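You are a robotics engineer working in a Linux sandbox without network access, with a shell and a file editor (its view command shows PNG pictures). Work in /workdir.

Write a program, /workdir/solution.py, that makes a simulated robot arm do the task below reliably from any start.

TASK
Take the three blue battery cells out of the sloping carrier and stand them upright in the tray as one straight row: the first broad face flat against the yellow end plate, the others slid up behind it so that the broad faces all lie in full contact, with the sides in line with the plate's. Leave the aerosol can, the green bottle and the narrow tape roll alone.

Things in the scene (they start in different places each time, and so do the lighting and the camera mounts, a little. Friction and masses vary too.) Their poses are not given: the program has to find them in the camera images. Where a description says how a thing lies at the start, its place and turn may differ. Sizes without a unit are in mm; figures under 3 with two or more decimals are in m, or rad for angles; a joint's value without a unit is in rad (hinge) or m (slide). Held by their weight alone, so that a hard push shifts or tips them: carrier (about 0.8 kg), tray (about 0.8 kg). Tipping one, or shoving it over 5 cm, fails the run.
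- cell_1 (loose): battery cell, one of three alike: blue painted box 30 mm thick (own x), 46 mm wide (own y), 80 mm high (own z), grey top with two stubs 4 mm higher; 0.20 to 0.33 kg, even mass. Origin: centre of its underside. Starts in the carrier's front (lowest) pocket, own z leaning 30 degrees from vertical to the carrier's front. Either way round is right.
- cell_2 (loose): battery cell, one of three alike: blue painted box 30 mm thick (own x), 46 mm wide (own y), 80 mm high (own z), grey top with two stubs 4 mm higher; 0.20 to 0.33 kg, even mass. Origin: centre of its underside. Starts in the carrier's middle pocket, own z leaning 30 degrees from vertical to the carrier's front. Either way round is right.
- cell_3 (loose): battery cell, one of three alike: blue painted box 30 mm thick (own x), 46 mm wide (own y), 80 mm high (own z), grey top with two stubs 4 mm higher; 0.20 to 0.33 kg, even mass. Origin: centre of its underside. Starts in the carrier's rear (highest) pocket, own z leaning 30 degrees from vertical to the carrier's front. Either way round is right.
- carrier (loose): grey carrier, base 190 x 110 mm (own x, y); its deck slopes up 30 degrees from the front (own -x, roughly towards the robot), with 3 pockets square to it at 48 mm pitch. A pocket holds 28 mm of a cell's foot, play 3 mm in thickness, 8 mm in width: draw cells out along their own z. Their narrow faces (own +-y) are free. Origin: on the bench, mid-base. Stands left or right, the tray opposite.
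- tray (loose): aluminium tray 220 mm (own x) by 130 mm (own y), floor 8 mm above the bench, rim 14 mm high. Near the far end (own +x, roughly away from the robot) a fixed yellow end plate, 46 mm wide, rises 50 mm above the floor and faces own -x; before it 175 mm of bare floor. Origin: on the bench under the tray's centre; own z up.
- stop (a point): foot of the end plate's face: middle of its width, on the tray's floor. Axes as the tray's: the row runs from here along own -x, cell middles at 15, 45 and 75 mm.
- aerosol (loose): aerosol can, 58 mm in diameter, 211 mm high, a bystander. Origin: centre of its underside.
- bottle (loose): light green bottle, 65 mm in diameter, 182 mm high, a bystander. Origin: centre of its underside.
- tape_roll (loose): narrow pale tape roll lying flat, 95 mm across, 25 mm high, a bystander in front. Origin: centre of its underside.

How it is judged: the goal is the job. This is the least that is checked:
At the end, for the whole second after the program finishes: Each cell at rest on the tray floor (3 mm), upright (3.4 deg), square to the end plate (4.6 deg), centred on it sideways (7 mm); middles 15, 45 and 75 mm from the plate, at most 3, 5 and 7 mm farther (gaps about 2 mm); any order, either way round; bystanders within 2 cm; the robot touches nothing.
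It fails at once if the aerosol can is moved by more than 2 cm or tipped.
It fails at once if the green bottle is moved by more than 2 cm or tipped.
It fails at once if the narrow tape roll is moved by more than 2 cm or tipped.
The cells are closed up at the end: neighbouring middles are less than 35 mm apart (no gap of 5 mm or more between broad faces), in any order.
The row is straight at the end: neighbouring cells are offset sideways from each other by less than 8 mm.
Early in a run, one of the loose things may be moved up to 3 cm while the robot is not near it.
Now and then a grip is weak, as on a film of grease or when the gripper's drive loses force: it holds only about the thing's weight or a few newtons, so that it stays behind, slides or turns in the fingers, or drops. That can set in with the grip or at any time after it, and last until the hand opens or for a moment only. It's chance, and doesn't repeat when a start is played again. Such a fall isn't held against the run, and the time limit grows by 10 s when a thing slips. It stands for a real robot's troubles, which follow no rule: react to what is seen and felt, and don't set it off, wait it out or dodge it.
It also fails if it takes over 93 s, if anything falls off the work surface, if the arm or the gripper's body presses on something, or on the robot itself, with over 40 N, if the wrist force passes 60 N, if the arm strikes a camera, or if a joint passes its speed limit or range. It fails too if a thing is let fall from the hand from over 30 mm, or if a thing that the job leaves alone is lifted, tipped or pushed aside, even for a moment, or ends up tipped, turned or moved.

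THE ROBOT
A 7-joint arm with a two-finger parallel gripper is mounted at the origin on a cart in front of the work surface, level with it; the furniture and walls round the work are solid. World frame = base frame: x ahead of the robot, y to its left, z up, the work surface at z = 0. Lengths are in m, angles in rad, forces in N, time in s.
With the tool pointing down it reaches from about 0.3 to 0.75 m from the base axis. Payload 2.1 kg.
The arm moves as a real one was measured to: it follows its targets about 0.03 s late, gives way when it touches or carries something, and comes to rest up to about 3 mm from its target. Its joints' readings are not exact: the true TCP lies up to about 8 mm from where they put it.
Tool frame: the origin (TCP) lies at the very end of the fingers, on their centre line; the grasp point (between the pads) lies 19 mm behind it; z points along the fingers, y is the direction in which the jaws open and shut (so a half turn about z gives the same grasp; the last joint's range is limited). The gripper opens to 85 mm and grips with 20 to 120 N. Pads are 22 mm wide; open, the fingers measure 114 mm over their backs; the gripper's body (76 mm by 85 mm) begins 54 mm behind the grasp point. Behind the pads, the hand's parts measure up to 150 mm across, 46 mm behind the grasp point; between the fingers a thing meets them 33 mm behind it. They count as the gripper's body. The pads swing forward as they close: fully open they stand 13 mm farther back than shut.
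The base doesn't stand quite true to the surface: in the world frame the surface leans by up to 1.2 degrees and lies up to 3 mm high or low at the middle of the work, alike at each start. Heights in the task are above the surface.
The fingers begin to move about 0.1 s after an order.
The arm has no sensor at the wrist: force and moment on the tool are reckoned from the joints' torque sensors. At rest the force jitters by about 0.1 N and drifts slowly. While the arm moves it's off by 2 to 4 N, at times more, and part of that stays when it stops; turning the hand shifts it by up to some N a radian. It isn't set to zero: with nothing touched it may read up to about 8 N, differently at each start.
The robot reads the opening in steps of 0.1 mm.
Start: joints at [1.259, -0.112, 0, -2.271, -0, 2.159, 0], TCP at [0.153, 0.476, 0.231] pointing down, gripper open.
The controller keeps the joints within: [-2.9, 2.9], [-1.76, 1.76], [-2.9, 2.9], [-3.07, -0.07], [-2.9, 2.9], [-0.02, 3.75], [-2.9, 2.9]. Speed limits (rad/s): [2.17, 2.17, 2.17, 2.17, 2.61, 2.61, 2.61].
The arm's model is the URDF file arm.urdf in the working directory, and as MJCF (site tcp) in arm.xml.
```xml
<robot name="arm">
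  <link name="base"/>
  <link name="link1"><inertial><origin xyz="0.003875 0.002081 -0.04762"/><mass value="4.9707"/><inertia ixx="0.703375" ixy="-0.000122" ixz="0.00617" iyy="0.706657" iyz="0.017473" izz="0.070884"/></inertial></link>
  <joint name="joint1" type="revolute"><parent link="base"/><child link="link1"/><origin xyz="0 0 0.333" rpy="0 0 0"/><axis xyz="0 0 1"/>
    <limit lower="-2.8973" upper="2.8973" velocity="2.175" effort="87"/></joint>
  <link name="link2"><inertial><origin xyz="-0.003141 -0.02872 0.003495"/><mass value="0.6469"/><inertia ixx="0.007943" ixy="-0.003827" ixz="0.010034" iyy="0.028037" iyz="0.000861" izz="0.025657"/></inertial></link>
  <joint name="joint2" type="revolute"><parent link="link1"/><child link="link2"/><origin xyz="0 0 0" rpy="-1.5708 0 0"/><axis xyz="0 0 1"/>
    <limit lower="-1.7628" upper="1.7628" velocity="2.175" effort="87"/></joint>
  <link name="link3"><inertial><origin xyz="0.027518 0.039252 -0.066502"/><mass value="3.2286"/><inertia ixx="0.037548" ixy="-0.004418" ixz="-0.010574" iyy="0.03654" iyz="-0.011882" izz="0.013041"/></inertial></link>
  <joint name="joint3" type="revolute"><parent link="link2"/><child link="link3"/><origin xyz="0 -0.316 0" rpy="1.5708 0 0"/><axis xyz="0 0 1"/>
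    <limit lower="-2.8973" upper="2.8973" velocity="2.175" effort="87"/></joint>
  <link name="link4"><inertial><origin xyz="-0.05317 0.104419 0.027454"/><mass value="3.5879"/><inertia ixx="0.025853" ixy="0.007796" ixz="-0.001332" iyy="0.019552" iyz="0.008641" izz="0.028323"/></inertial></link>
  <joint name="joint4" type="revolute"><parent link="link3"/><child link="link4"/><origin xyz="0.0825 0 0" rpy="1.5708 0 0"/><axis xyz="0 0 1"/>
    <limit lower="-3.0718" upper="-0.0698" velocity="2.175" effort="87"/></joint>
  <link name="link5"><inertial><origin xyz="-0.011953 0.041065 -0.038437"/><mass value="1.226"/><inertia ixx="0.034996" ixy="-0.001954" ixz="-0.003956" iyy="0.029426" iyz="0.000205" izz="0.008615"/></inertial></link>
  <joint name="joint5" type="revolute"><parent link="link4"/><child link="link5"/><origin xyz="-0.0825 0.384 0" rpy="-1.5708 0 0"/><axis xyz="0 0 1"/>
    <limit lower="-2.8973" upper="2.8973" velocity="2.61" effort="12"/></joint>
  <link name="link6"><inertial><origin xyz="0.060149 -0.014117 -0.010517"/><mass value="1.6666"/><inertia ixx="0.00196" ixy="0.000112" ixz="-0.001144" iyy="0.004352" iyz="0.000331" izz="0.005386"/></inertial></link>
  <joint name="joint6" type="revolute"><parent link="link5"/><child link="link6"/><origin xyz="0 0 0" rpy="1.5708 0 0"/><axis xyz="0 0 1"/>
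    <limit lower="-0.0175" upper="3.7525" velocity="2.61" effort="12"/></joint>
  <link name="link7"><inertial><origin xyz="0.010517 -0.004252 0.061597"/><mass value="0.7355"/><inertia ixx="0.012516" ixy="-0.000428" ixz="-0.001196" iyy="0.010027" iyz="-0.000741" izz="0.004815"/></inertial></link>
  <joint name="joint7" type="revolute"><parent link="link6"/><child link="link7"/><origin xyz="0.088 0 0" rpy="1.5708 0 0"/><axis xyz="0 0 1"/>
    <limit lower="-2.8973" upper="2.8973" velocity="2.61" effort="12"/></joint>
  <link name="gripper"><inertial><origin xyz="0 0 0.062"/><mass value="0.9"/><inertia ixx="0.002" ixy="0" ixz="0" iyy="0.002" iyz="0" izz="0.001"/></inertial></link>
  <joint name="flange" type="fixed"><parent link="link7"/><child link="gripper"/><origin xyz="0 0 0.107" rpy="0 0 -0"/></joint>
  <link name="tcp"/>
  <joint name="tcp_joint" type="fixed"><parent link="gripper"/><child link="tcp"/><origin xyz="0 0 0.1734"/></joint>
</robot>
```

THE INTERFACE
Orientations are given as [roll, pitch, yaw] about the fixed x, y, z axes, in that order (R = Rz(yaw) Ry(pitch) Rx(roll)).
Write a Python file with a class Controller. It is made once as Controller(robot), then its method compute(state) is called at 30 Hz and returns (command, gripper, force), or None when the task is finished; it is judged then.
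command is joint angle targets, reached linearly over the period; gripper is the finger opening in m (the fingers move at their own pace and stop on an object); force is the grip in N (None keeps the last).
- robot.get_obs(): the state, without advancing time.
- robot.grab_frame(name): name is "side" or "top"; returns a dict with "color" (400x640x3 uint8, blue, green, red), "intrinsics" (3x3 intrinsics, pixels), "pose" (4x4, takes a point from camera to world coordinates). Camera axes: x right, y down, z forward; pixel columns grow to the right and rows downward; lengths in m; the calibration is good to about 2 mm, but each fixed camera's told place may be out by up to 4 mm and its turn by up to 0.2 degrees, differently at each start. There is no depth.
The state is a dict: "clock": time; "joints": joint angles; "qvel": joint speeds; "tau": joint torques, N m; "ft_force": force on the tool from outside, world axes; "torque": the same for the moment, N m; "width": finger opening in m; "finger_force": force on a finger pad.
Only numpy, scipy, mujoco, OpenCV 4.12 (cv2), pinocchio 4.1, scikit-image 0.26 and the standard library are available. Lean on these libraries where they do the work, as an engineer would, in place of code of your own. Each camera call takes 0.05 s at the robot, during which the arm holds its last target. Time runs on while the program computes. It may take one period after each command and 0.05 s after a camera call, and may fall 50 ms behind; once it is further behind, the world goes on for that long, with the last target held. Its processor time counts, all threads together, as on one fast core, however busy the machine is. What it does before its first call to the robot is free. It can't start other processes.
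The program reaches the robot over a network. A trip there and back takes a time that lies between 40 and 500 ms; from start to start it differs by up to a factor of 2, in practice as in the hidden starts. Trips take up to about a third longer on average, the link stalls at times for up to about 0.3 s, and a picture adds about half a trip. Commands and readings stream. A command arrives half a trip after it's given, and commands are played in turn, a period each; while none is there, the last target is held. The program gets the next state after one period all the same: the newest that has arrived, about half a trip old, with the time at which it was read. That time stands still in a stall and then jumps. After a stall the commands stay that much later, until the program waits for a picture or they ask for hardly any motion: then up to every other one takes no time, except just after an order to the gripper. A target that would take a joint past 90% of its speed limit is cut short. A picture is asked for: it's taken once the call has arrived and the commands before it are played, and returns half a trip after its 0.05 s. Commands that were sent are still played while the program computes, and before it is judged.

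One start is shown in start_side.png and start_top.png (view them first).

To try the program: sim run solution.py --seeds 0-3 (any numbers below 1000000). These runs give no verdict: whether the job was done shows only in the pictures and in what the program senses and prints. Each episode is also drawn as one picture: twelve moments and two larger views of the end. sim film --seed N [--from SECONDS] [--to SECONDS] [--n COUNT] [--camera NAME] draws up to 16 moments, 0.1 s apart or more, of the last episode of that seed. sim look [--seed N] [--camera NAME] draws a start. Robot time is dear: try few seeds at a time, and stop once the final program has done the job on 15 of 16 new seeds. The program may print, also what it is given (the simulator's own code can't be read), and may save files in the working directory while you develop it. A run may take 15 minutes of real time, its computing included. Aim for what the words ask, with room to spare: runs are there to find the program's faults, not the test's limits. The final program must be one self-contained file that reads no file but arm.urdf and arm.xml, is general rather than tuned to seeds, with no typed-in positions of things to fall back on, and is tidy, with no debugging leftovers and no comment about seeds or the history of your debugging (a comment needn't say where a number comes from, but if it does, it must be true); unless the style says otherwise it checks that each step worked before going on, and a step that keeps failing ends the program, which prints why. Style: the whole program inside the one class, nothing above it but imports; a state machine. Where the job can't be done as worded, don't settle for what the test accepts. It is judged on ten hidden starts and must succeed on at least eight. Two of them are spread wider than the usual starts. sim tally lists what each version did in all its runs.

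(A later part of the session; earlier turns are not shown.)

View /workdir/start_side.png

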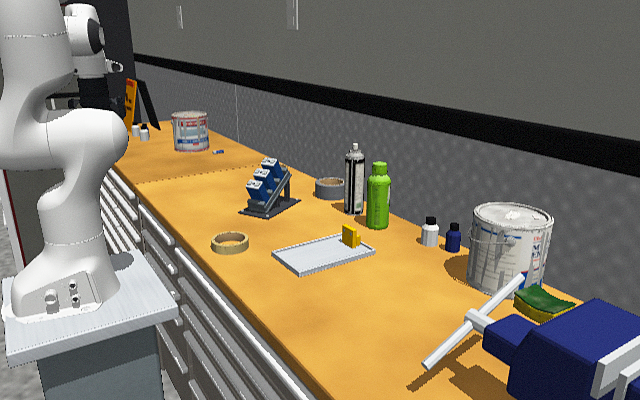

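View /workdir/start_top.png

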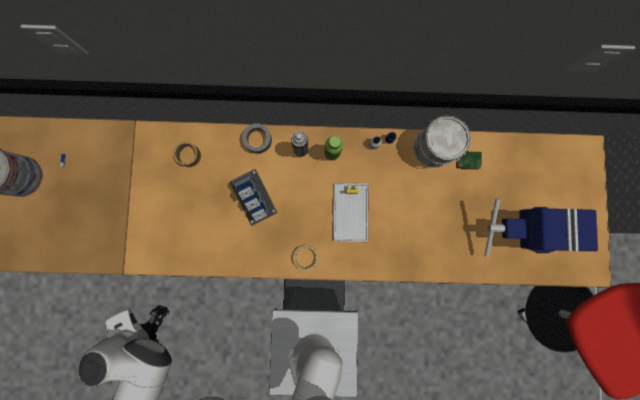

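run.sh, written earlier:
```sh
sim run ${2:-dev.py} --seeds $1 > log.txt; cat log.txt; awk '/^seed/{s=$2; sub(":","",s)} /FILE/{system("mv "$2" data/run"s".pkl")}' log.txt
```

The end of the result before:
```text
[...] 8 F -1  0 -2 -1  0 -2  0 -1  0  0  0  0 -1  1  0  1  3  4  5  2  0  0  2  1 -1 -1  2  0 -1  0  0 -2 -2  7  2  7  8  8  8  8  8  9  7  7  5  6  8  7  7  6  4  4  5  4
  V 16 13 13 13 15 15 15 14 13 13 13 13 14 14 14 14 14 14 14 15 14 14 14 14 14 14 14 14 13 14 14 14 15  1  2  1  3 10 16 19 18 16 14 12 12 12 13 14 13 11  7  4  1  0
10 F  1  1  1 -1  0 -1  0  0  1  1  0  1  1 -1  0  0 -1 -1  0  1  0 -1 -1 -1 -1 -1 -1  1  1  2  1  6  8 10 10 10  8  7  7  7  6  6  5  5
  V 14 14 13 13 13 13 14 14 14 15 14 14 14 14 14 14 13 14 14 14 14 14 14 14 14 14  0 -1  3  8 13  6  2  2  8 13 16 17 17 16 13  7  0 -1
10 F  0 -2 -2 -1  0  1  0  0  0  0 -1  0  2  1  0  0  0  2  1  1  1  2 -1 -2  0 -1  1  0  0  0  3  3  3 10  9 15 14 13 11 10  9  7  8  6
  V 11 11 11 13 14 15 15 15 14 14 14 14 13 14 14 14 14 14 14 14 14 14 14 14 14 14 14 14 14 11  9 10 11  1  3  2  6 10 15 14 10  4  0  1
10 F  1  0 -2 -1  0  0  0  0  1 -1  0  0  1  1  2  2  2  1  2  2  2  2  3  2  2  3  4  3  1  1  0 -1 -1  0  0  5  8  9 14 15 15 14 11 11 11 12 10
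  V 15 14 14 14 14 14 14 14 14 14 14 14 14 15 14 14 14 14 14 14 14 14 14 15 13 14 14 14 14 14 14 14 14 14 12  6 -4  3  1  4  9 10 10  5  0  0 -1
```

```bash
cd /workdir; wc -l solution.py; sed -n 1,620p solution.py
```

```bash
cd /workdir; cat ed.py run.sh dev.py drop2.py ideal.py; sim tally
```

```text
1207 solution.py
import itertools
import os
from types import SimpleNamespace

import cv2
import numpy as np
import pinocchio as pin
from scipy import ndimage, optimize, signal


class Controller:
    """Moves three battery cells from the sloping carrier into a closed row in the tray.

    A state machine: each state is a generator method `_state_<name>` that yields once per
    control period and returns the name of the next state.

        locate -> approach -> grasp -> lift -> show -> set_down -> slide -> release
                     ^                                                        |
                     +---------------------- survey <-------------------------+
                                               +-> true_up -> close_up -> survey -> done

    A step that fails leads to `survey`, which accounts for every cell afresh, wherever it lies.
    Things are found by drawing box models of them into the pictures and fitting the poses.
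    Poses are 4x4 matrices in the world as the cameras see it; a bias takes them to the world
    as the joints report it. A grasp is the pose of the tool in the frame of the cell.
    """

    RATE = 30.0
    TIME_LIMIT, SLIP_ALLOWANCE = 93.0, 10.0
    MAX_FAILURES = 4

    # The bench's plane, estimated from the two cameras: a point on it and its roll, pitch, yaw.
    BENCH_POINT, BENCH_LEAN = (0.55, 0.0, 0.0023), (-0.009, 0.0135, 0.0)

    # Things, in their own frames.
    THICKNESS, WIDTH, HEIGHT = 0.030, 0.046, 0.080
    FLOOR, PLATE_X = 0.008, 0.070
    DECK_ORIGIN, DECK_SLOPE, PITCH = (0.001, 0.0, 0.0515), np.radians(30), 0.048
    TALLEST_BYSTANDER, TAPE_HEIGHT = 0.215, 0.025

    # Hand and arm.
    GRIP_FORCE, PAD_DEPTH, FULLY_OPEN = 70.0, 0.019, 0.085
    JOINT_SPEED = np.array([1.1, 1.1, 1.1, 1.1, 1.45, 1.45, 1.45])   # the arm overshoots these after a stall
    POSTURE_WEIGHT = np.array([0.0, 0.0, 5.0, 0.0, 0.4, 0.0, 0.0])
    TRAVEL_SPEED, NEAR_SPEED, TOUCH_SPEED, SLIDE_SPEED = 0.45, 0.11, 0.02, 0.014
    DRAW, STANDOFF, HOVER = 0.065, 0.016, 0.03
    GOOD_OFFSET, GOOD_GAP = 0.0015, 0.002

    # Paints give the values in the three maps of a box's faces -x, +x, -y, +y, -z, +z.
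    SOLID, BLUENESS, DARKNESS = 0, 1, 2
    PALE, GREY, YELLOW = [(255, 0, 0)] * 6, [(255, 0, 180)] * 6, [(0, 0, 0)] * 6
    BLUE = [(255, 255, 255)] * 5 + PALE[:1]
    CELL_MAPS = {"top": [SOLID, BLUENESS, DARKNESS], "side": [BLUENESS]}
    CORNERS = np.array(list(itertools.product((0, 1), repeat=3)))
    FACES = np.array([[0, 1, 3, 2], [4, 6, 7, 5], [0, 4, 5, 1], [2, 3, 7, 6], [0, 2, 6, 4], [1, 5, 7, 3]])

    def __init__(self, robot):
        cv2.setNumThreads(1)
        self.robot = robot
        beside = os.path.join(os.path.dirname(os.path.abspath(globals().get("__file__", "."))), "arm.urdf")
        self.arm = pin.buildModelFromUrdf(beside if os.path.exists(beside) else "arm.urdf")
        self.arm_data = self.arm.createData()
        self.tcp = self.arm.getFrameId("tcp")
        self.bench = self._pose(self.BENCH_POINT, self.BENCH_LEAN) @ self._pose((-self.BENCH_POINT[0], 0, 0))
        self._build_models()

        self.obs = self.q = None
        self.opening = self.FULLY_OPEN
        self.delay = 0.1                    # from giving a command to reading its effect
        self.biases = {"carrier": np.zeros(3), "tray": np.zeros(3)}
        self.zone = "carrier"               # which of the biases is in use
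        self.aimed = []                     # slots that the upright hand has just centred a cell on
        self.aims = []                      # the tray bias as each check of the row has measured it
        self.camera_shift = {"top": np.zeros(3), "side": np.zeros(3)}
        self.white = {"top": 1.0, "side": 1.0}
        self.covered, self.foreign_blue = {}, {}
        self.clutter = None                 # height map of all that is not part of the job
        self.tray = self.carrier = None
        self.pockets = [0, 1, 2]            # pockets that hold a cell
        self.row, self.loose = [], []       # poses of the other cells
        self.pick = self.place = self.grasp = None
        self.pushes = 0
        self.deadline = self.TIME_LIMIT
        self.failures = {}
        self.state, self.activity = "locate", self._state_locate()

    def compute(self, state):
        self.obs = state
        if self.q is None:
            self.q = np.array(state["joints"], float)
        while self.state not in ("done", "stopped"):
            try:
                next(self.activity)
                return self.q, self.opening, self.GRIP_FORCE
            except StopIteration as end:
                self.state = end.value
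                if self.state not in ("done", "stopped"):
                    self.activity = getattr(self, "_state_" + self.state)()
        return None

    @property
    def bias(self):
        return self.biases[self.zone]

    def _say(self, text):
        print(f"{self.obs['clock']:5.1f} s  {text}")

    def _time_left(self):
        return self.deadline - self.obs["clock"]

    def _stop(self, reason):
        self._say("STOPPED: " + reason)
        return "stopped"

    def _retry(self, reason, state):
        """Reports a failed step. Returns the state to go on with, or stops if it keeps failing."""
        self.failures[reason] = self.failures.get(reason, 0) + 1
        if self.failures[reason] >= self.MAX_FAILURES:
            return self._stop(f"{reason}, {self.MAX_FAILURES} times")
        self._say(reason)
        return state

    def _lost_cell(self):
        self.deadline, self.grasp = self.TIME_LIMIT + self.SLIP_ALLOWANCE, None
        return self._retry("the cell slipped out of the fingers", "survey")

    # ------------------------------------------------------------------ states

    def _state_locate(self):
        """Finds tray and carrier, and brings the two cameras into agreement."""
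        yield
        views = self._look()
        if not self._find_fixtures(views[0]):
            yield from self._wait(0.5)
            return self._retry("tray or carrier not found", "locate")
        self._track_fixtures(views[:1])
        self._register_cameras(views)
        self._map_clutter(views)
        return "approach"

    def _state_survey(self):
        """Draws the arm out of the cameras' way, accounts for every cell and decides what is next."""
        self.opening = self.FULLY_OPEN
        x, y = self._tool()[:2, 3]
        azimuth = np.arctan2(y, x) + (0.0, 0.6, -0.6, 1.0)[self.failures.get("a cell is not in sight", 0)]
        lookout = self._pose(rpy=(0, 0, azimuth)) @ self._pose((0.34, 0, 0.24), (np.pi, 0, 0))
        if not (yield from self._travel(self._reach(lookout))):
            return "back_off"
        yield from self._settle()
        if not self._update_scene(self._look(), search=True):
            return self._retry("a cell is not in sight", "survey")
        self.failures.pop("a cell is not in sight", None)
        if len(self.row) < 3:
            return "approach"
        offset = max(abs(self._row_error(cell, index)[1]) for index, cell in enumerate(self.row))
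        gap = self._row_error(self.row[2], 2)[0]
        if self.pushes and offset < self.GOOD_OFFSET + 0.001 and gap < self.GOOD_GAP:
            self._say("DONE: the row is straight and closed")
            return "done"
        if self.pushes == 3 or self._time_left() < 7.5:
            return self._stop(f"no tries or time left; the row is {1e3 * gap:.1f} mm too long, {1e3 * offset:.1f} mm off line")
        return "true_up"

    def _state_approach(self):
        """Plans how to take the next cell and brings the open hand before it."""
        for looked in (False, True):
            pick = self._plan_pick()
            if pick is None:
                return self._retry("no way to take a cell", "survey")
            self.pick, self.opening = pick, pick.opening
            self.zone = min(self.biases, key=lambda name: np.linalg.norm((getattr(self, name) - pick.cell)[:3, 3]))
            if looked and np.linalg.norm((pick.hover - self._tool())[:3, 3]) < 0.008:
                break
            if not (yield from self._travel(self._reach(pick.hover, pick.q))):
                return "back_off"
            if looked or pick.pocket is None:
                break
            yield from self._settle()
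            if not self._update_scene(self._look(), search=False):
                return self._retry("a cell is not where it was left", "survey")
        return "grasp"

    def _state_grasp(self):
        pick = self.pick
        arrived = yield from self._move([pick.hover, pick.tool], self.NEAR_SPEED, self._force_guard(14.0))
        if not arrived:
            yield from self._move([pick.hover], self.NEAR_SPEED)
            return self._retry("the hand met something before the cell", "survey")
        if pick.pocket is None:
            self.loose = [cell for cell in self.loose if cell is not pick.cell]
        else:
            self.pockets.remove(pick.pocket)
        self.grasp = pick.grasp
        yield from self._set_fingers(0.0)
        if abs(self.obs["width"] - pick.span) > 0.004 or self.obs["finger_force"] < 0.3 * self.GRIP_FORCE:
            self._say(f"fingers at {1e3 * self.obs['width']:.1f} mm, {self.obs['finger_force']:.0f} N")
            return (yield from self._let_be("no firm grip on the cell"))
        return "lift"

    def _state_lift(self):
        """Draws the cell out from where the closing fingers have pulled the hand."""
        across = self.pick.tool[:3, 1]
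        pulled = across * ((self._tool(measured=True) - self._tool())[:3, 3] @ across)
        if self.pick.pocket is not None:
            self.biases[self.zone] += pulled
        start = self._shifted(self._tool(), pulled if self.pick.pocket is not None else pulled / 2)
        jammed = self._force_guard(20.0)
        yield from self._move([start, self._shifted(start, self.pick.lift)], self.NEAR_SPEED, jammed)
        if jammed():
            yield from self._move([start], self.NEAR_SPEED)
            return (yield from self._let_be("the cell is stuck"))
        if not self._holding():
            return self._lost_cell()
        self.place, self.zone = self.pick.place, "tray"
        return "show" if self.place.in_row else "set_down"

    def _state_show(self):
        """Holds the cell aslant over the tray, where both cameras see it together with the plate."""
        q = self._plan_show()
        if q is None:
            return "set_down"
        arrived = yield from self._travel(q, carrying=True)
        yield from self._settle()
        if not self._holding():
            return self._lost_cell()
        if not arrived:
            return "back_off"
        views = self._look()
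        self._track_tray(views)
        self._inspect_held(views, aslant=True)
        return "set_down"

    def _state_set_down(self):
        """Brings the cell just over its place, checks how it sits in the hand and lowers it to touch."""
        for _ in range(3):
            place = self._plan_place(self.grasp, self.pick.span)
            if place is None:
                return self._retry("no place to put the cell", "back_off")
            self.place = place
            above = self._shifted(place.cell @ self.grasp, (0, 0, self.HOVER))
            arrived = yield from self._travel(self._reach(above, place.q), carrying=True)
            yield from self._settle()
            if not self._holding():
                return self._lost_cell()
            if not arrived:
                return "back_off"
            seat = self._inspect_held(self._look(("side",)), aslant=False)
            if seat != "turned":
                break
        place.sag = (self._tool() - self._tool(measured=True))[2, 3]
        tool = place.cell @ self.grasp
        felt = self._force_guard(4.5, (0, 0, 1))
        free = True
        if seat == "steady":
            free = yield from self._move([self._shifted(tool, (0, 0, 0.011))], self.NEAR_SPEED, self._force_guard(10.0))
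        if free:
            free = yield from self._move([self._shifted(tool, (0, 0, -0.012))], self.TOUCH_SPEED, felt)
        yield from self._wait(self.delay)
        place.rise = (self._tool(measured=True) - tool)[2, 3]
        if free:
            return self._retry("felt no floor under the cell", "release")
        if place.in_row and self._holding():
            return "slide"
        yield from self._move([self._shifted(tool, (0, 0, place.rise))], self.NEAR_SPEED)
        return "release"

    def _state_slide(self):
        """Slides the cell along the floor until it meets the plate or the row."""
        place, ahead = self.place, self.tray[:3, 0]
        start = self._shifted(place.cell @ self.grasp, (0, 0, place.rise + place.sag + 0.0005))
        yield from self._move([start], self.NEAR_SPEED)
        distance = (self._slot(len(self.row)) - place.cell)[:3, 3] @ ahead
        end = self._shifted(start, ahead * (distance + 0.010))
        free = yield from self._move([end], self.SLIDE_SPEED, self._contact_guard(start, ahead, distance - 0.006, 1.8))
        yield from self._wait(self.delay)
        beyond = (self._tool(measured=True) - start)[:3, 3] @ ahead - distance
        self._say(f"cell {len(self.row) + 1} slid up, {'no ' if free else ''}contact felt at {1e3 * beyond:+.1f} mm")
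        self.aimed = [len(self.row)] if start[2, 2] < -0.98 else []
        touching = self._shifted(start, ahead * (distance + beyond + 0.001) - (0, 0, place.sag))
        yield from self._move([touching], self.NEAR_SPEED)
        place.cell = self._shifted(place.cell, ahead * distance)
        return "release"

    def _state_release(self):
        yield from self._set_fingers(self.pick.span + 0.022)
        if self.obs["width"] < self.pick.span + 0.01:
            return self._retry("the fingers do not open", "release")
        self.grasp = None
        self.loose.append(self.place.cell)
        self._sort_cells()
        yield from self._move([self._tool() @ self._pose((0, 0, -0.05))], 2 * self.NEAR_SPEED)
        return "approach" if self.pockets and not self.loose else "survey"

    def _state_true_up(self):
        """Pinches each cell that stands out of line on the row's centre line, which brings it in line."""
        self.zone, self.opening = "tray", self.FULLY_OPEN
        tolerance = self.GOOD_OFFSET if self._time_left() > 18 else 3 * self.GOOD_OFFSET
        askew = [i for i, cell in enumerate(self.row) if abs(self._row_error(cell, i)[1]) > tolerance]
        tools = [self._slot(index) @ self._pose((0, 0, 0.047), (np.pi, 0, 0)) for index in askew]
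        if not tools:
            return "close_up"
        if not (yield from self._travel(self._reach(self._shifted(tools[0], (0, 0, 0.05))))):
            return "back_off"
        for index, tool in zip(askew, tools):
            if self._time_left() < 3.5:
                break
            if not (yield from self._move([tool], self.NEAR_SPEED, self._force_guard(12.0))):
                return "back_off"
< truncated lines 310-337 >
...._force_guard(10.0))):
            return "back_off"
        yield from self._wait(self.delay)
        end = self._shifted(start, ahead * (0.018 + gap + 0.012))
        if not (yield from self._move([end], self.SLIDE_SPEED, self._contact_guard(start, ahead, 0.008, 2.2))):
            yield from self._move([self._shifted(self._tool(), ahead * (gap + 0.0005))], self.SLIDE_SPEED)
        yield from self._wait(self.delay)
        yield from self._move([start, above], self.NEAR_SPEED)
        return "survey" if self._time_left() > 4.0 else self._stop("no time left to check the row")

    def _state_back_off(self):
        """After an unplanned contact, gives way and rises."""
        yield from self._move([self._shifted(self._tool(measured=True), (0, 0, 0.04))], self.NEAR_SPEED)
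        if self.grasp is not None and self._holding():
            return self._retry("the way is blocked", "set_down")
        return self._retry("the way is blocked", "survey")

    def _let_be(self, reason):
        """Gives up a grasp before the cell has left its place."""
        yield from self._set_fingers(self.pick.opening)
        yield from self._move([self.pick.hover], self.NEAR_SPEED)
        if self.pick.pocket is None:
            self.loose.append(self.pick.cell)
        self.grasp = None
        return self._retry(reason, "survey")

    # ------------------------------------------------------------------ motion and touch

    def _wait(self, seconds):
        for _ in range(int(np.ceil(seconds * self.RATE))):
            yield

    def _settle(self):
        yield from self._wait(self.delay)
        for _ in range(int(self.RATE)):
            if np.abs(self.obs["qvel"]).max() < 0.015 and np.abs(self.obs["joints"] - self.q).max() < 0.03:
                return
            yield

    def _set_fingers(self, opening):
        """Orders an opening and waits until the fingers have reached it or stopped on something."""
        self.opening, before, widths = opening, self.obs["width"], {}
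        for _ in range(int(1.6 * self.RATE)):
            yield
            width = widths[self.obs["clock"]] = self.obs["width"]
            recent = list(widths.values())[-4:]
            stalled = abs(width - before) > 0.003 and len(recent) == 4 and np.ptp(recent) < 0.0004
            if stalled or abs(width - opening) < 0.003:
                return

    def _holding(self):
        return self.obs["width"] > 0.02

    def _force_guard(self, limit, direction=None):
        """A test for the force on the tool having changed by `limit` from now."""
        before = np.array(self.obs["ft_force"])

        def exceeded():
            change = self.obs["ft_force"] - before
            return (np.linalg.norm(change) if direction is None else change @ direction) > limit
        return exceeded

    def _contact_guard(self, start, direction, free_run, limit):
        """A test for resistance to a slow stroke, against the force felt during its free run."""
        free, recent = [], []

        def touched():
            run = (self._tool(measured=True) - start)[:3, 3] @ direction
            recent.append(-self.obs["ft_force"] @ direction)
            if run < free_run or not free:
                free.append(recent[-1])
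                return recent[-1] - free[0] > limit + 4.0
            return np.mean(recent[-3:]) - np.median(free[-15:]) > limit
        return touched

    def _move(self, poses, speed, stop=None):
        """Moves the tool in straight lines. Returns False if `stop` ended the move."""
        path = [self.q]
        for pose in poses:
            path += self._line(path[-1], pose)[1:]
        return (yield from self._follow(path, speed, stop))

    def _travel(self, goal, carrying=False):
        """Moves to the joint angles `goal`, rising as far as is needed to pass over everything."""
        if goal is None:
            return False
        obstacles, grasp = self._obstacles(), self.grasp if carrying else None
        opening = self.pick.span if carrying else max(self.opening, self.obs["width"])
        ends = [(q, self._tool(q)) for q in (self.q, goal)]
        tightest = min(self._clearance(q, opening, obstacles, grasp) for q, _ in ends)

        def passable(q):
            from_end = min(np.linalg.norm((self._tool(q) - pose)[:3, 3]) for _, pose in ends)
            return self._clearance(q, opening, obstacles, grasp) > min(0.022, tightest - 0.005 + 0.1 * from_end)

        for height in (0.0, 0.10, 0.13, 0.16, 0.19, 0.23, 0.28, 0.33):
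            up, down = (self._line(q, self._shifted(pose, (0, 0, max(height - pose[2, 3], 0)))) for q, pose in ends)
            steps = int(np.abs(up[-1] - down[-1]).max() / 0.04) + 3
            across = np.linspace(up[-1], down[-1], steps)
            if all(map(passable, across[1:-1])):
                break
        path = up + list(across[1:-1]) + down[::-1]
        speeds = [0.25] * (len(up) - 1) + [self.TRAVEL_SPEED] * (steps - 1) + [0.18] * (len(down) - 1)
        bumped = self._force_guard(22.0)
        return (yield from self._follow(path, speeds, lambda: bumped() or (carrying and not self._holding())))

    def _follow(self, path, speed, stop):
        """Plays a joint path smoothly within the tool's and the joints' speeds, braking on `stop`."""
        path = np.array(path)
        lengths = np.linalg.norm(np.diff([self._tool(q)[:3, 3] for q in path], axis=0), axis=1)
        durations = np.maximum(lengths / speed, (np.abs(np.diff(path, axis=0)) / self.JOINT_SPEED).max(axis=1))
        knots = np.r_[0, np.cumsum(durations + 1e-6)] * self.RATE
        brisk = np.max(speed) > self.NEAR_SPEED
        window = signal.windows.hann(15 if brisk else 8)[1:-1]
        ticks = np.arange(1 - len(window), knots[-1] + len(window))
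        joints = [np.convolve(np.interp(ticks, knots, q), window / window.sum(), "valid") for q in path.T]
        ticks = np.arange(len(joints[0]))
        tick, pace = 0.0, 1.0
        while tick < ticks[-1]:
            if pace < 1 or (stop is not None and stop()):
                pace -= 0.15 if brisk else 1.0
                if pace <= 0:
                    return False
            tick += pace
            self.q = np.array([np.interp(tick, ticks, q) for q in joints])
            yield
        return pace == 1

    # ------------------------------------------------------------------ kinematics

    @staticmethod
    def _pose(xyz=(0, 0, 0), rpy=(0, 0, 0)):
        return pin.SE3(pin.rpy.rpyToMatrix(*map(float, rpy)), np.array(xyz, float)).homogeneous

    @staticmethod
    def _shifted(pose, offset):
        pose = pose.copy()
        pose[:3, 3] += offset
        return pose

    @staticmethod
    def _apply(pose, points):
        return points @ pose[:3, :3].T + pose[:3, 3]

    def _on_bench(self, x, y, yaw):
        return self.bench @ self._pose((x, y, 0), (0, 0, yaw))

    def _tool(self, q=None, measured=False):
        """The tool's pose for joint angles q; by default for the commanded or the measured ones."""
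        if q is None:
            q = np.array(self.obs["joints"], float) if measured else self.q
        pin.framesForwardKinematics(self.arm, self.arm_data, q)
        return self._shifted(self.arm_data.oMf[self.tcp].homogeneous, -self.bias)

    def _solve(self, pose, q, iterations):
        """Inverse kinematics that keeps the elbow up and off the joint limits. Returns the angles and the miss."""
        low, high = self.arm.lowerPositionLimit + 0.06, self.arm.upperPositionLimit - 0.06
        for _ in range(iterations):
            now = self._tool(q)
            error = np.r_[(pose - now)[:3, 3], 0.3 * pin.log3(pose[:3, :3] @ now[:3, :3].T)]
            jacobian = pin.computeFrameJacobian(self.arm, self.arm_data, q, self.tcp, pin.LOCAL_WORLD_ALIGNED)
            jacobian[3:] *= 0.3
            excess = q - np.clip(q, low + 0.15, high - 0.15)
            task = 1.0 / max(np.linalg.norm(error) * 0.3, 0.0012) ** 2
            wall = 40.0 * (excess != 0)
            step = np.linalg.solve(task * jacobian.T @ jacobian + np.diag(self.POSTURE_WEIGHT + wall + 4.0),
                                   task * jacobian.T @ error - self.POSTURE_WEIGHT * q - wall * excess)
            q = np.clip(q + step / max(1.0, np.abs(step).max() / 0.3), low, high)
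            if np.abs(step).max() < 3e-4:
                break
        return q, np.linalg.norm(error)

    @staticmethod
    def _wrist_turn(tool):
        """Roughly the last joint's angle for a tool pose."""
        return np.angle(complex(tool[0, 3], tool[1, 3]) / complex(-tool[1, 1], tool[0, 1]))

    def _reach(self, pose, near=None):
        """Joint angles for a tool pose, or None if it is out of reach."""
        if near is None:
            near = np.array([np.arctan2(pose[1, 3], pose[0, 3]), 0.1, 0, -2.2, 0, 2.3, np.clip(self._wrist_turn(pose), -2.6, 2.6)])
        q, miss = self._solve(pose, near, 80)
        return q if miss < 0.001 and abs(q[2]) < 0.7 else None

    def _line(self, q, pose):
        """The joint path that takes the tool straight from joint angles q to `pose`."""
        start, path = self._tool(q), [q]
        shift, turn = (pose - start)[:3, 3], pin.log3(start[:3, :3].T @ pose[:3, :3])
        steps = int(np.ceil(np.linalg.norm(shift) / 0.01 + np.linalg.norm(turn) / 0.05))
        for share in np.linspace(0, 1, steps + 1)[1:]:
            between = self._shifted(start, shift * share)
            between[:3, :3] = start[:3, :3] @ pin.exp3(turn * share)
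            path.append(self._solve(between, path[-1], 12)[0])
        return path if steps else [q, q]

    # ------------------------------------------------------------------ models

    def _box(self, low, high, paint=GREY, foot=None, frame=np.eye(4)):
        """Eight corners and a foot point; boxes are drawn in the order of their feet's distance."""
        low, high = np.sort([low, high], axis=0)
        foot = (*(low + high)[:2] / 2, low[2]) if foot is None else foot
        return self._apply(frame, np.vstack([low + self.CORNERS * (high - low), foot])), paint

    def _placed(self, model, pose):
        return [(self._apply(pose, points), paint) for points, paint in model]

    def _build_models(self):
        box, x, y, first = self._box, self.THICKNESS / 2, self.WIDTH / 2, (0, 0, -9)
        self.cell_model = [box((-0.007, -0.018, 0.07), (0.007, 0.018, 0.084), self.PALE, (0, 0, 0)),
                           box((-x, -y, 0), (x, y, self.HEIGHT), self.PALE),
                           box((0.0004 - x, 0.0004 - y, 0), (x - 0.0004, y - 0.0004, 0.077), self.BLUE)]
        x = self.PLATE_X
        self.tray_model = [box((-0.11, -0.065, 0), (0.11, 0.065, self.FLOOR), self.PALE, first),
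                           box((x, -y, self.FLOOR), (x + 0.01, y, 0.058), self.YELLOW)]
        for side in (-1, 1):
            self.tray_model += [
                box((-0.11, side * 0.06, 0), (0.11, side * 0.065, 0.014), self.PALE, first),
                box((side * 0.105, -0.065, 0), (side * 0.11, 0.065, 0.014), self.PALE, first),
                box((x + 0.01, side * 0.009, self.FLOOR), (x + 0.028, side * 0.015, 0.038), self.YELLOW)]
        deck = self.deck = self._pose(self.DECK_ORIGIN, (0, -self.DECK_SLOPE, 0))
        self.carrier_model = [box((-0.095, -0.055, 0), (0.095, 0.055, 0.005), foot=first),
                              box((0.052, -0.03, 0), (0.068, 0.03, 0.08), foot=first),
                              box((-0.08, -0.036, -0.008), (0.08, 0.036, 0), foot=first, frame=deck)]
        for x in self.PITCH * (np.arange(4) - 1.5):
            self.carrier_model.append(box((x - 0.0075, -0.027, 0), (x + 0.0075, 0.027, 0.028), frame=deck))
        for x, y in itertools.product(self.PITCH * np.arange(-1, 2), (-0.03, 0.03)):
            self.carrier_model.append(box((x - 0.03, y - 0.003, 0), (x + 0.03, y + 0.003, 0.015), frame=deck))
        self.pedestal_model = [box((-0.15, -0.1, 0), (0.09, 0.1, 0.42))]
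        self.cell_skin = self._skin(self.cell_model[1:2])
        self.hand_skins = {}
        grid = np.mgrid[0.31:0.9:0.01, -0.6:0.6:0.01, 0.01:0.22:0.02]
        self.grid = np.moveaxis(grid, 0, -1)

    def _hand_model(self, opening):
        """Boxes in the tool frame: the two fingers, their links, the body and the wrist with its lug."""
        inner, tip = opening / 2, -0.013 * (max(opening - 0.022, 0) / self.FULLY_OPEN) ** 2
        return [self._box((-0.011, -inner - 0.0145, -0.052), (0.011, -inner, tip)),
                self._box((-0.011, inner, -0.052), (0.011, inner + 0.0145, tip)),
                self._box((-0.019, -inner - 0.032, -0.11), (0.019, inner + 0.032, -0.052)),
                self._box((-0.038, -0.042, -0.175), (0.038, 0.042, -0.073)),
                self._box((-0.045, -0.032, -0.215), (0.09, 0.032, -0.175), frame=self._pose(rpy=(0, 0, np.pi / 4)))]

    def _skin(self, model):
        """Points about a centimetre apart on the surfaces of a model's boxes."""
        skins = []
        for points, _ in model:
            edges = points[[4, 2, 1]] - points[0]
            axes = [np.linspace(0, 1, int(size / 0.012) + 2) for size in np.linalg.norm(edges, axis=1)]
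            shares = np.array(list(itertools.product(*axes)))
            skins.append(points[0] + shares[(shares % 1 == 0).any(axis=1)] @ edges)
        return np.vstack(skins)

    def _arm_balls(self, q):
        """Centres and radii of balls that cover the arm from the shoulder to the wrist."""
        tool = self._tool(q)
        joints = [self.arm_data.oMi[i].translation - self.bias for i in (2, 3, 4, 5, 7)]
        chain = joints + [tool[:3, 3] - 0.2 * tool[:3, 2]]
        centres = np.vstack([np.linspace(a, b, 6)[1:] for a, b in zip(chain, chain[1:])])
        return centres, np.repeat([0.07, 0.07, 0.07, 0.06, 0.046], 5)

    def _pocket(self, index, carrier=None):
        return (self.carrier if carrier is None else carrier) @ self.deck @ self._pose(((index - 1) * self.PITCH, 0, 0))

    def _slot(self, index):
        return self.tray @ self._pose((self.PLATE_X - (index + 0.5) * self.THICKNESS, 0, self.FLOOR))

    def _cells(self, poses):
        return [box for pose in poses for box in self._placed(self.cell_model, pose)]

    def _carrier_boxes(self, carrier):
        return self._placed(self.carrier_model, carrier) + self._cells(self._pocket(i, carrier) for i in self.pockets)

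    def _tray_boxes(self, tray):
        on_tray = tray @ np.linalg.inv(self.tray)
        return self._placed(self.tray_model, tray) + self._cells(on_tray @ cell for cell in self.row)

    def _scene(self):
        return self._tray_boxes(self.tray) + self._carrier_boxes(self.carrier) + self._cells(self.loose)

    def _row_error(self, cell, index):
        """How a cell stands to a slot: distance behind it, offset sideways, turn and tilt."""
        local = np.linalg.inv(self._slot(index)) @ cell
        turn = (np.arctan2(local[1, 0], local[0, 0]) + np.pi / 2) % np.pi - np.pi / 2
        return -local[0, 3], local[1, 3], turn, np.arccos(min(local[2, 2], 1.0))
```

```text
s=open("solution.py").read()
def rep(a,b,n=1):
    global s
    assert s.count(a)==n,(a,s.count(a)); s=s.replace(a,b)
def between(a,b,new):
    global s
    i=s.index(a);j=s.index(b,i);s=s[:i]+new+s[j:]
def save(): open("solution.py","w").write(s)
sim run ${2:-dev.py} --seeds $1 > log.txt; cat log.txt; awk '/^seed/{s=$2; sub(":","",s)} /^ *FILE/{system("mv "$2" data/run"s".pkl")}' log.txt
import zlib, pickle, time, os
exec(open("/workdir/solution.py").read())
Base=Controller
class Rec:
    def __init__(s,r): s.r=r; s.fr=[]
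    def get_obs(s): return s.r.get_obs()
    def grab_frame(s,n):
        f=s.r.grab_frame(n); s.fr.append((n,f,s.r.get_obs())); return f
class Controller(Base):
    def __init__(s,r):
        super().__init__(Rec(r)); s.log=[]; s.prev=None; s.snaps=[]; s.cpu=0
    def _look(s,*a):
        v=super()._look(*a)
        keys="biases zone aimed aims camera_shift white covered foreign_blue clutter tray carrier pockets row loose pick place grasp obs q opening state".split()
        s.snaps.append((len(s.robot.fr),len(v),pickle.dumps({k:getattr(s,k) for k in keys if k not in('covered',)})))
        return v
    def _inspect_held(s,views,aslant):
        g=s.grasp;r=super()._inspect_held(views,aslant)
        print("      inspect",aslant,"dG",((s.grasp-g)[:3,3]*1e3).round(1),"bias",(s.bias*1e3).round(1));return r
    def compute(s,st):
        t=time.process_time()
        try: o=super().compute(st)
        except Exception:
            import traceback; print(traceback.format_exc()); o=None
        t=time.process_time()-t
        if s.state!=s.prev: print("   [%s %.1f]"%(s.state,st["clock"]),end=""); s.prev=s.state
        if t>.3: print("(cpu %.2f)"%t,end="")
        s.log.append(dict(st,state=s.state,q=s.q,pc=s._tool()[:3,3],pm=s._tool(measured=True)[:3,3],ax=None if s.tray is None else s.tray[:3,:3]))
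        if o is None or (st["clock"]>90 and not hasattr(s,"sv")):
            s.sv=1
            f="/workdir/data/r%d_%d.pkl"%(time.time()*1000,os.getpid())
            pickle.dump(dict(log=s.log,fr=[(n,dict(f,color=cv2.imencode('.png',f['color'])[1]),o) for n,f,o in s.robot.fr],snaps=[(a,b,zlib.compress(c,1)) for a,b,c in s.snaps]),open(f,"wb")); print("\nFILE",f)
        return o
exec(open("/workdir/dev.py").read())
Dev=Controller
class Controller(Dev):
    t0=None;n=0
    def compute(s,st):
        o=super().compute(st)
        if o is None:return o
        if s.t0 is None and s.state=="lift":
            r=np.random.default_rng(int(abs(s.carrier[0,3])*1e3))
            if len(s.row)==r.integers(3): s.t0=st["clock"]+r.uniform(.2,2.6)
        if s.t0 is not None and st["clock"]>s.t0 and s.n<7:
            if s.n==0:print("TEST DROP",s.state,s._tool()[:3,3].round(2))
            s.n+=1;return o[0],.07,o[2]
        return o
from off import *
from multiprocessing import Pool
class Ideal(Controller):
    def _look(s,*a): return [None,None]
    def _say(s,t): s.msgs.append(t)
    def _update_scene(s,v,search): s.grasp=None; s._sort_cells(); return len(s.pockets+s.row+s.loose)==3
    def _track_tray(s,v): pass
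    def _inspect_held(s,v,aslant): return "steady"
    def _force_guard(s,l,d=None):
        if d is None: return lambda:False
        return lambda:(s._tool()-s.place.cell@s.grasp)[2,3]<0
    def _contact_guard(s,st,d,f,l): return lambda:(s._tool()-st)[:3,3]@d>f+.007
def run(seed,mode):
    r=np.random.default_rng(seed);c=Ideal(None);c.msgs=[];sg=r.choice([-1,1])
    while 1:
        cx,cy,tx,ty=r.uniform(.42,.61),sg*r.uniform(.06,.33),r.uniform(.43,.66),-sg*r.uniform(.08,.35)
        if abs(cy-ty)>.24 and np.hypot(cx,cy)>.44 and np.hypot(tx,ty)<.69:break
    c.carrier=c._on_bench(cx,cy,r.uniform(-.6,.6));c.tray=c._on_bench(tx,ty,r.uniform(-.35,.35))
    c.clutter=np.full(c.grid.shape[:2],-1.);g=c.grid[:,:,0];c.clutter[g[...,0]>.85]=.215
    for x,y,rad,h in((max(.75,tx+.15),.06,.045,.215),(max(.75,tx+.15),-.08,.045,.215),(.37,0,.06,.05)):
        c.clutter[np.hypot(g[...,0]-x,g[...,1]-y)<rad]=h
    kind=""
    if mode:
        c.pockets=[];c.row=[c._slot(0),c._slot(1)]
        while 1:
            k=r.choice(4,p=[.15,.05,.55,.25]);ro,pi=[(0,0),(np.pi,0),(0,np.pi/2),(np.pi/2,0)][k]
            cell=c._rested(np.array([r.uniform(.35,.66),r.uniform(min(cy,ty)-.05,max(cy,ty)+.05),0]),c.bench[:3,:3]@c._pose(rpy=(ro,pi,r.uniform(0,6.3)))[:3,:3])
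            if c._distance(c._apply(c._shifted(cell,(0,0,.002)),c.cell_skin),c._obstacles())>.001:break
        c.loose=[cell];kind=["up","inverted","broad","narrow"][k]+str(cell[:2,3].round(2))
    c.state,c.activity="approach",c._state_approach()
    q=np.array([1.259,-.112,0,-2.271,0,2.159,0]);w=.085;t=0;Q=[];dev=0;zmax=0;picks=0;prev=None;cpu=0;vm=0
    while t<120:
        st=dict(clock=t,joints=q,qvel=np.zeros(7),ft_force=np.zeros(3),width=w,finger_force=70)
        t0=time.process_time();o=c.compute(st);cpu=max(cpu,time.process_time()-t0)
        if o is None:break
        vm=max(vm,abs(o[0]-q).max()*30);q=o[0];t+=1/30;Q.append(q);w+=np.clip(max(o[1],c.pick.span if o[1]==0 else 0)-w,-.0045,.0045)
        if c.state=="grasp" and prev!="grasp":picks+=1
        prev=c.state
        if c.state in("grasp","lift"):
            T=c._tool();p=c.pick;ax=(p.lift if c.state=="lift" else (p.hover-p.tool)[:3,3]);ax=ax/np.linalg.norm(ax);d=(T-p.tool)[:3,3]
            if np.linalg.norm(d)<.035:dev=max(dev,np.linalg.norm(d-ax*(d@ax)),.04*np.linalg.norm(T[:3,:3]-p.tool[:3,:3]))
        if c.state in("show","set_down"):zmax=max(zmax,c._tool()[2,3])
    Q=np.array(Q or [q])
    return "%3d %s %s t %.0f picks %d dev %.1f z %.2f q3 %.2f q5 %.2f q7 %.2f q4 %.2f v %.1f cpu %.1f car r %.2f tray r %.2f %s"%(seed,kind,c.state,t,picks,dev*1e3,zmax,*abs(Q).max(0)[[2,4,6,3]],vm,cpu,np.hypot(cx,cy),np.hypot(tx,ty),set(m for m in c.msgs if "slid" not in m and "DONE" not in m) or "")
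if __name__=="__main__":
    with Pool(4) as p:
        for l in p.starmap(run,[(s,int(sys.argv[1])) for s in range(int(sys.argv[2]))]):print(l)
version 1, cap.py: 2 runs, on seeds 0-1; peak wrist force 0 N, highest fall 0 mm, largest shift of a thing to be left alone 0 mm
version 2, cap.py: 56 runs, on seeds 0-55; peak wrist force 0 N, highest fall 0 mm, largest shift of a thing to be left alone 0 mm
version 3, probe.py: 2 runs, on seeds 0-1; peak wrist force 15 N, highest fall 1 mm, largest shift of a thing to be left alone 9 mm
version 4, dev.py: 4 runs, on seeds 0-3; peak wrist force 16 N, highest fall 0 mm, largest shift of a thing to be left alone 4 mm
version 5, dev.py: 4 runs, on seeds 0-3; peak wrist force 13 N, highest fall 0 mm, largest shift of a thing to be left alone 6 mm
version 6, drop.py: 4 runs, on seeds 4-7; peak wrist force 15 N, highest fall 8 mm, largest shift of a thing to be left alone 4 mm
version 7, drop2.py: 4 runs, on seeds 8-11; peak wrist force 12 N, highest fall 700 mm, largest shift of a thing to be left alone 8 mm
The program as it stands hasn't run.
```

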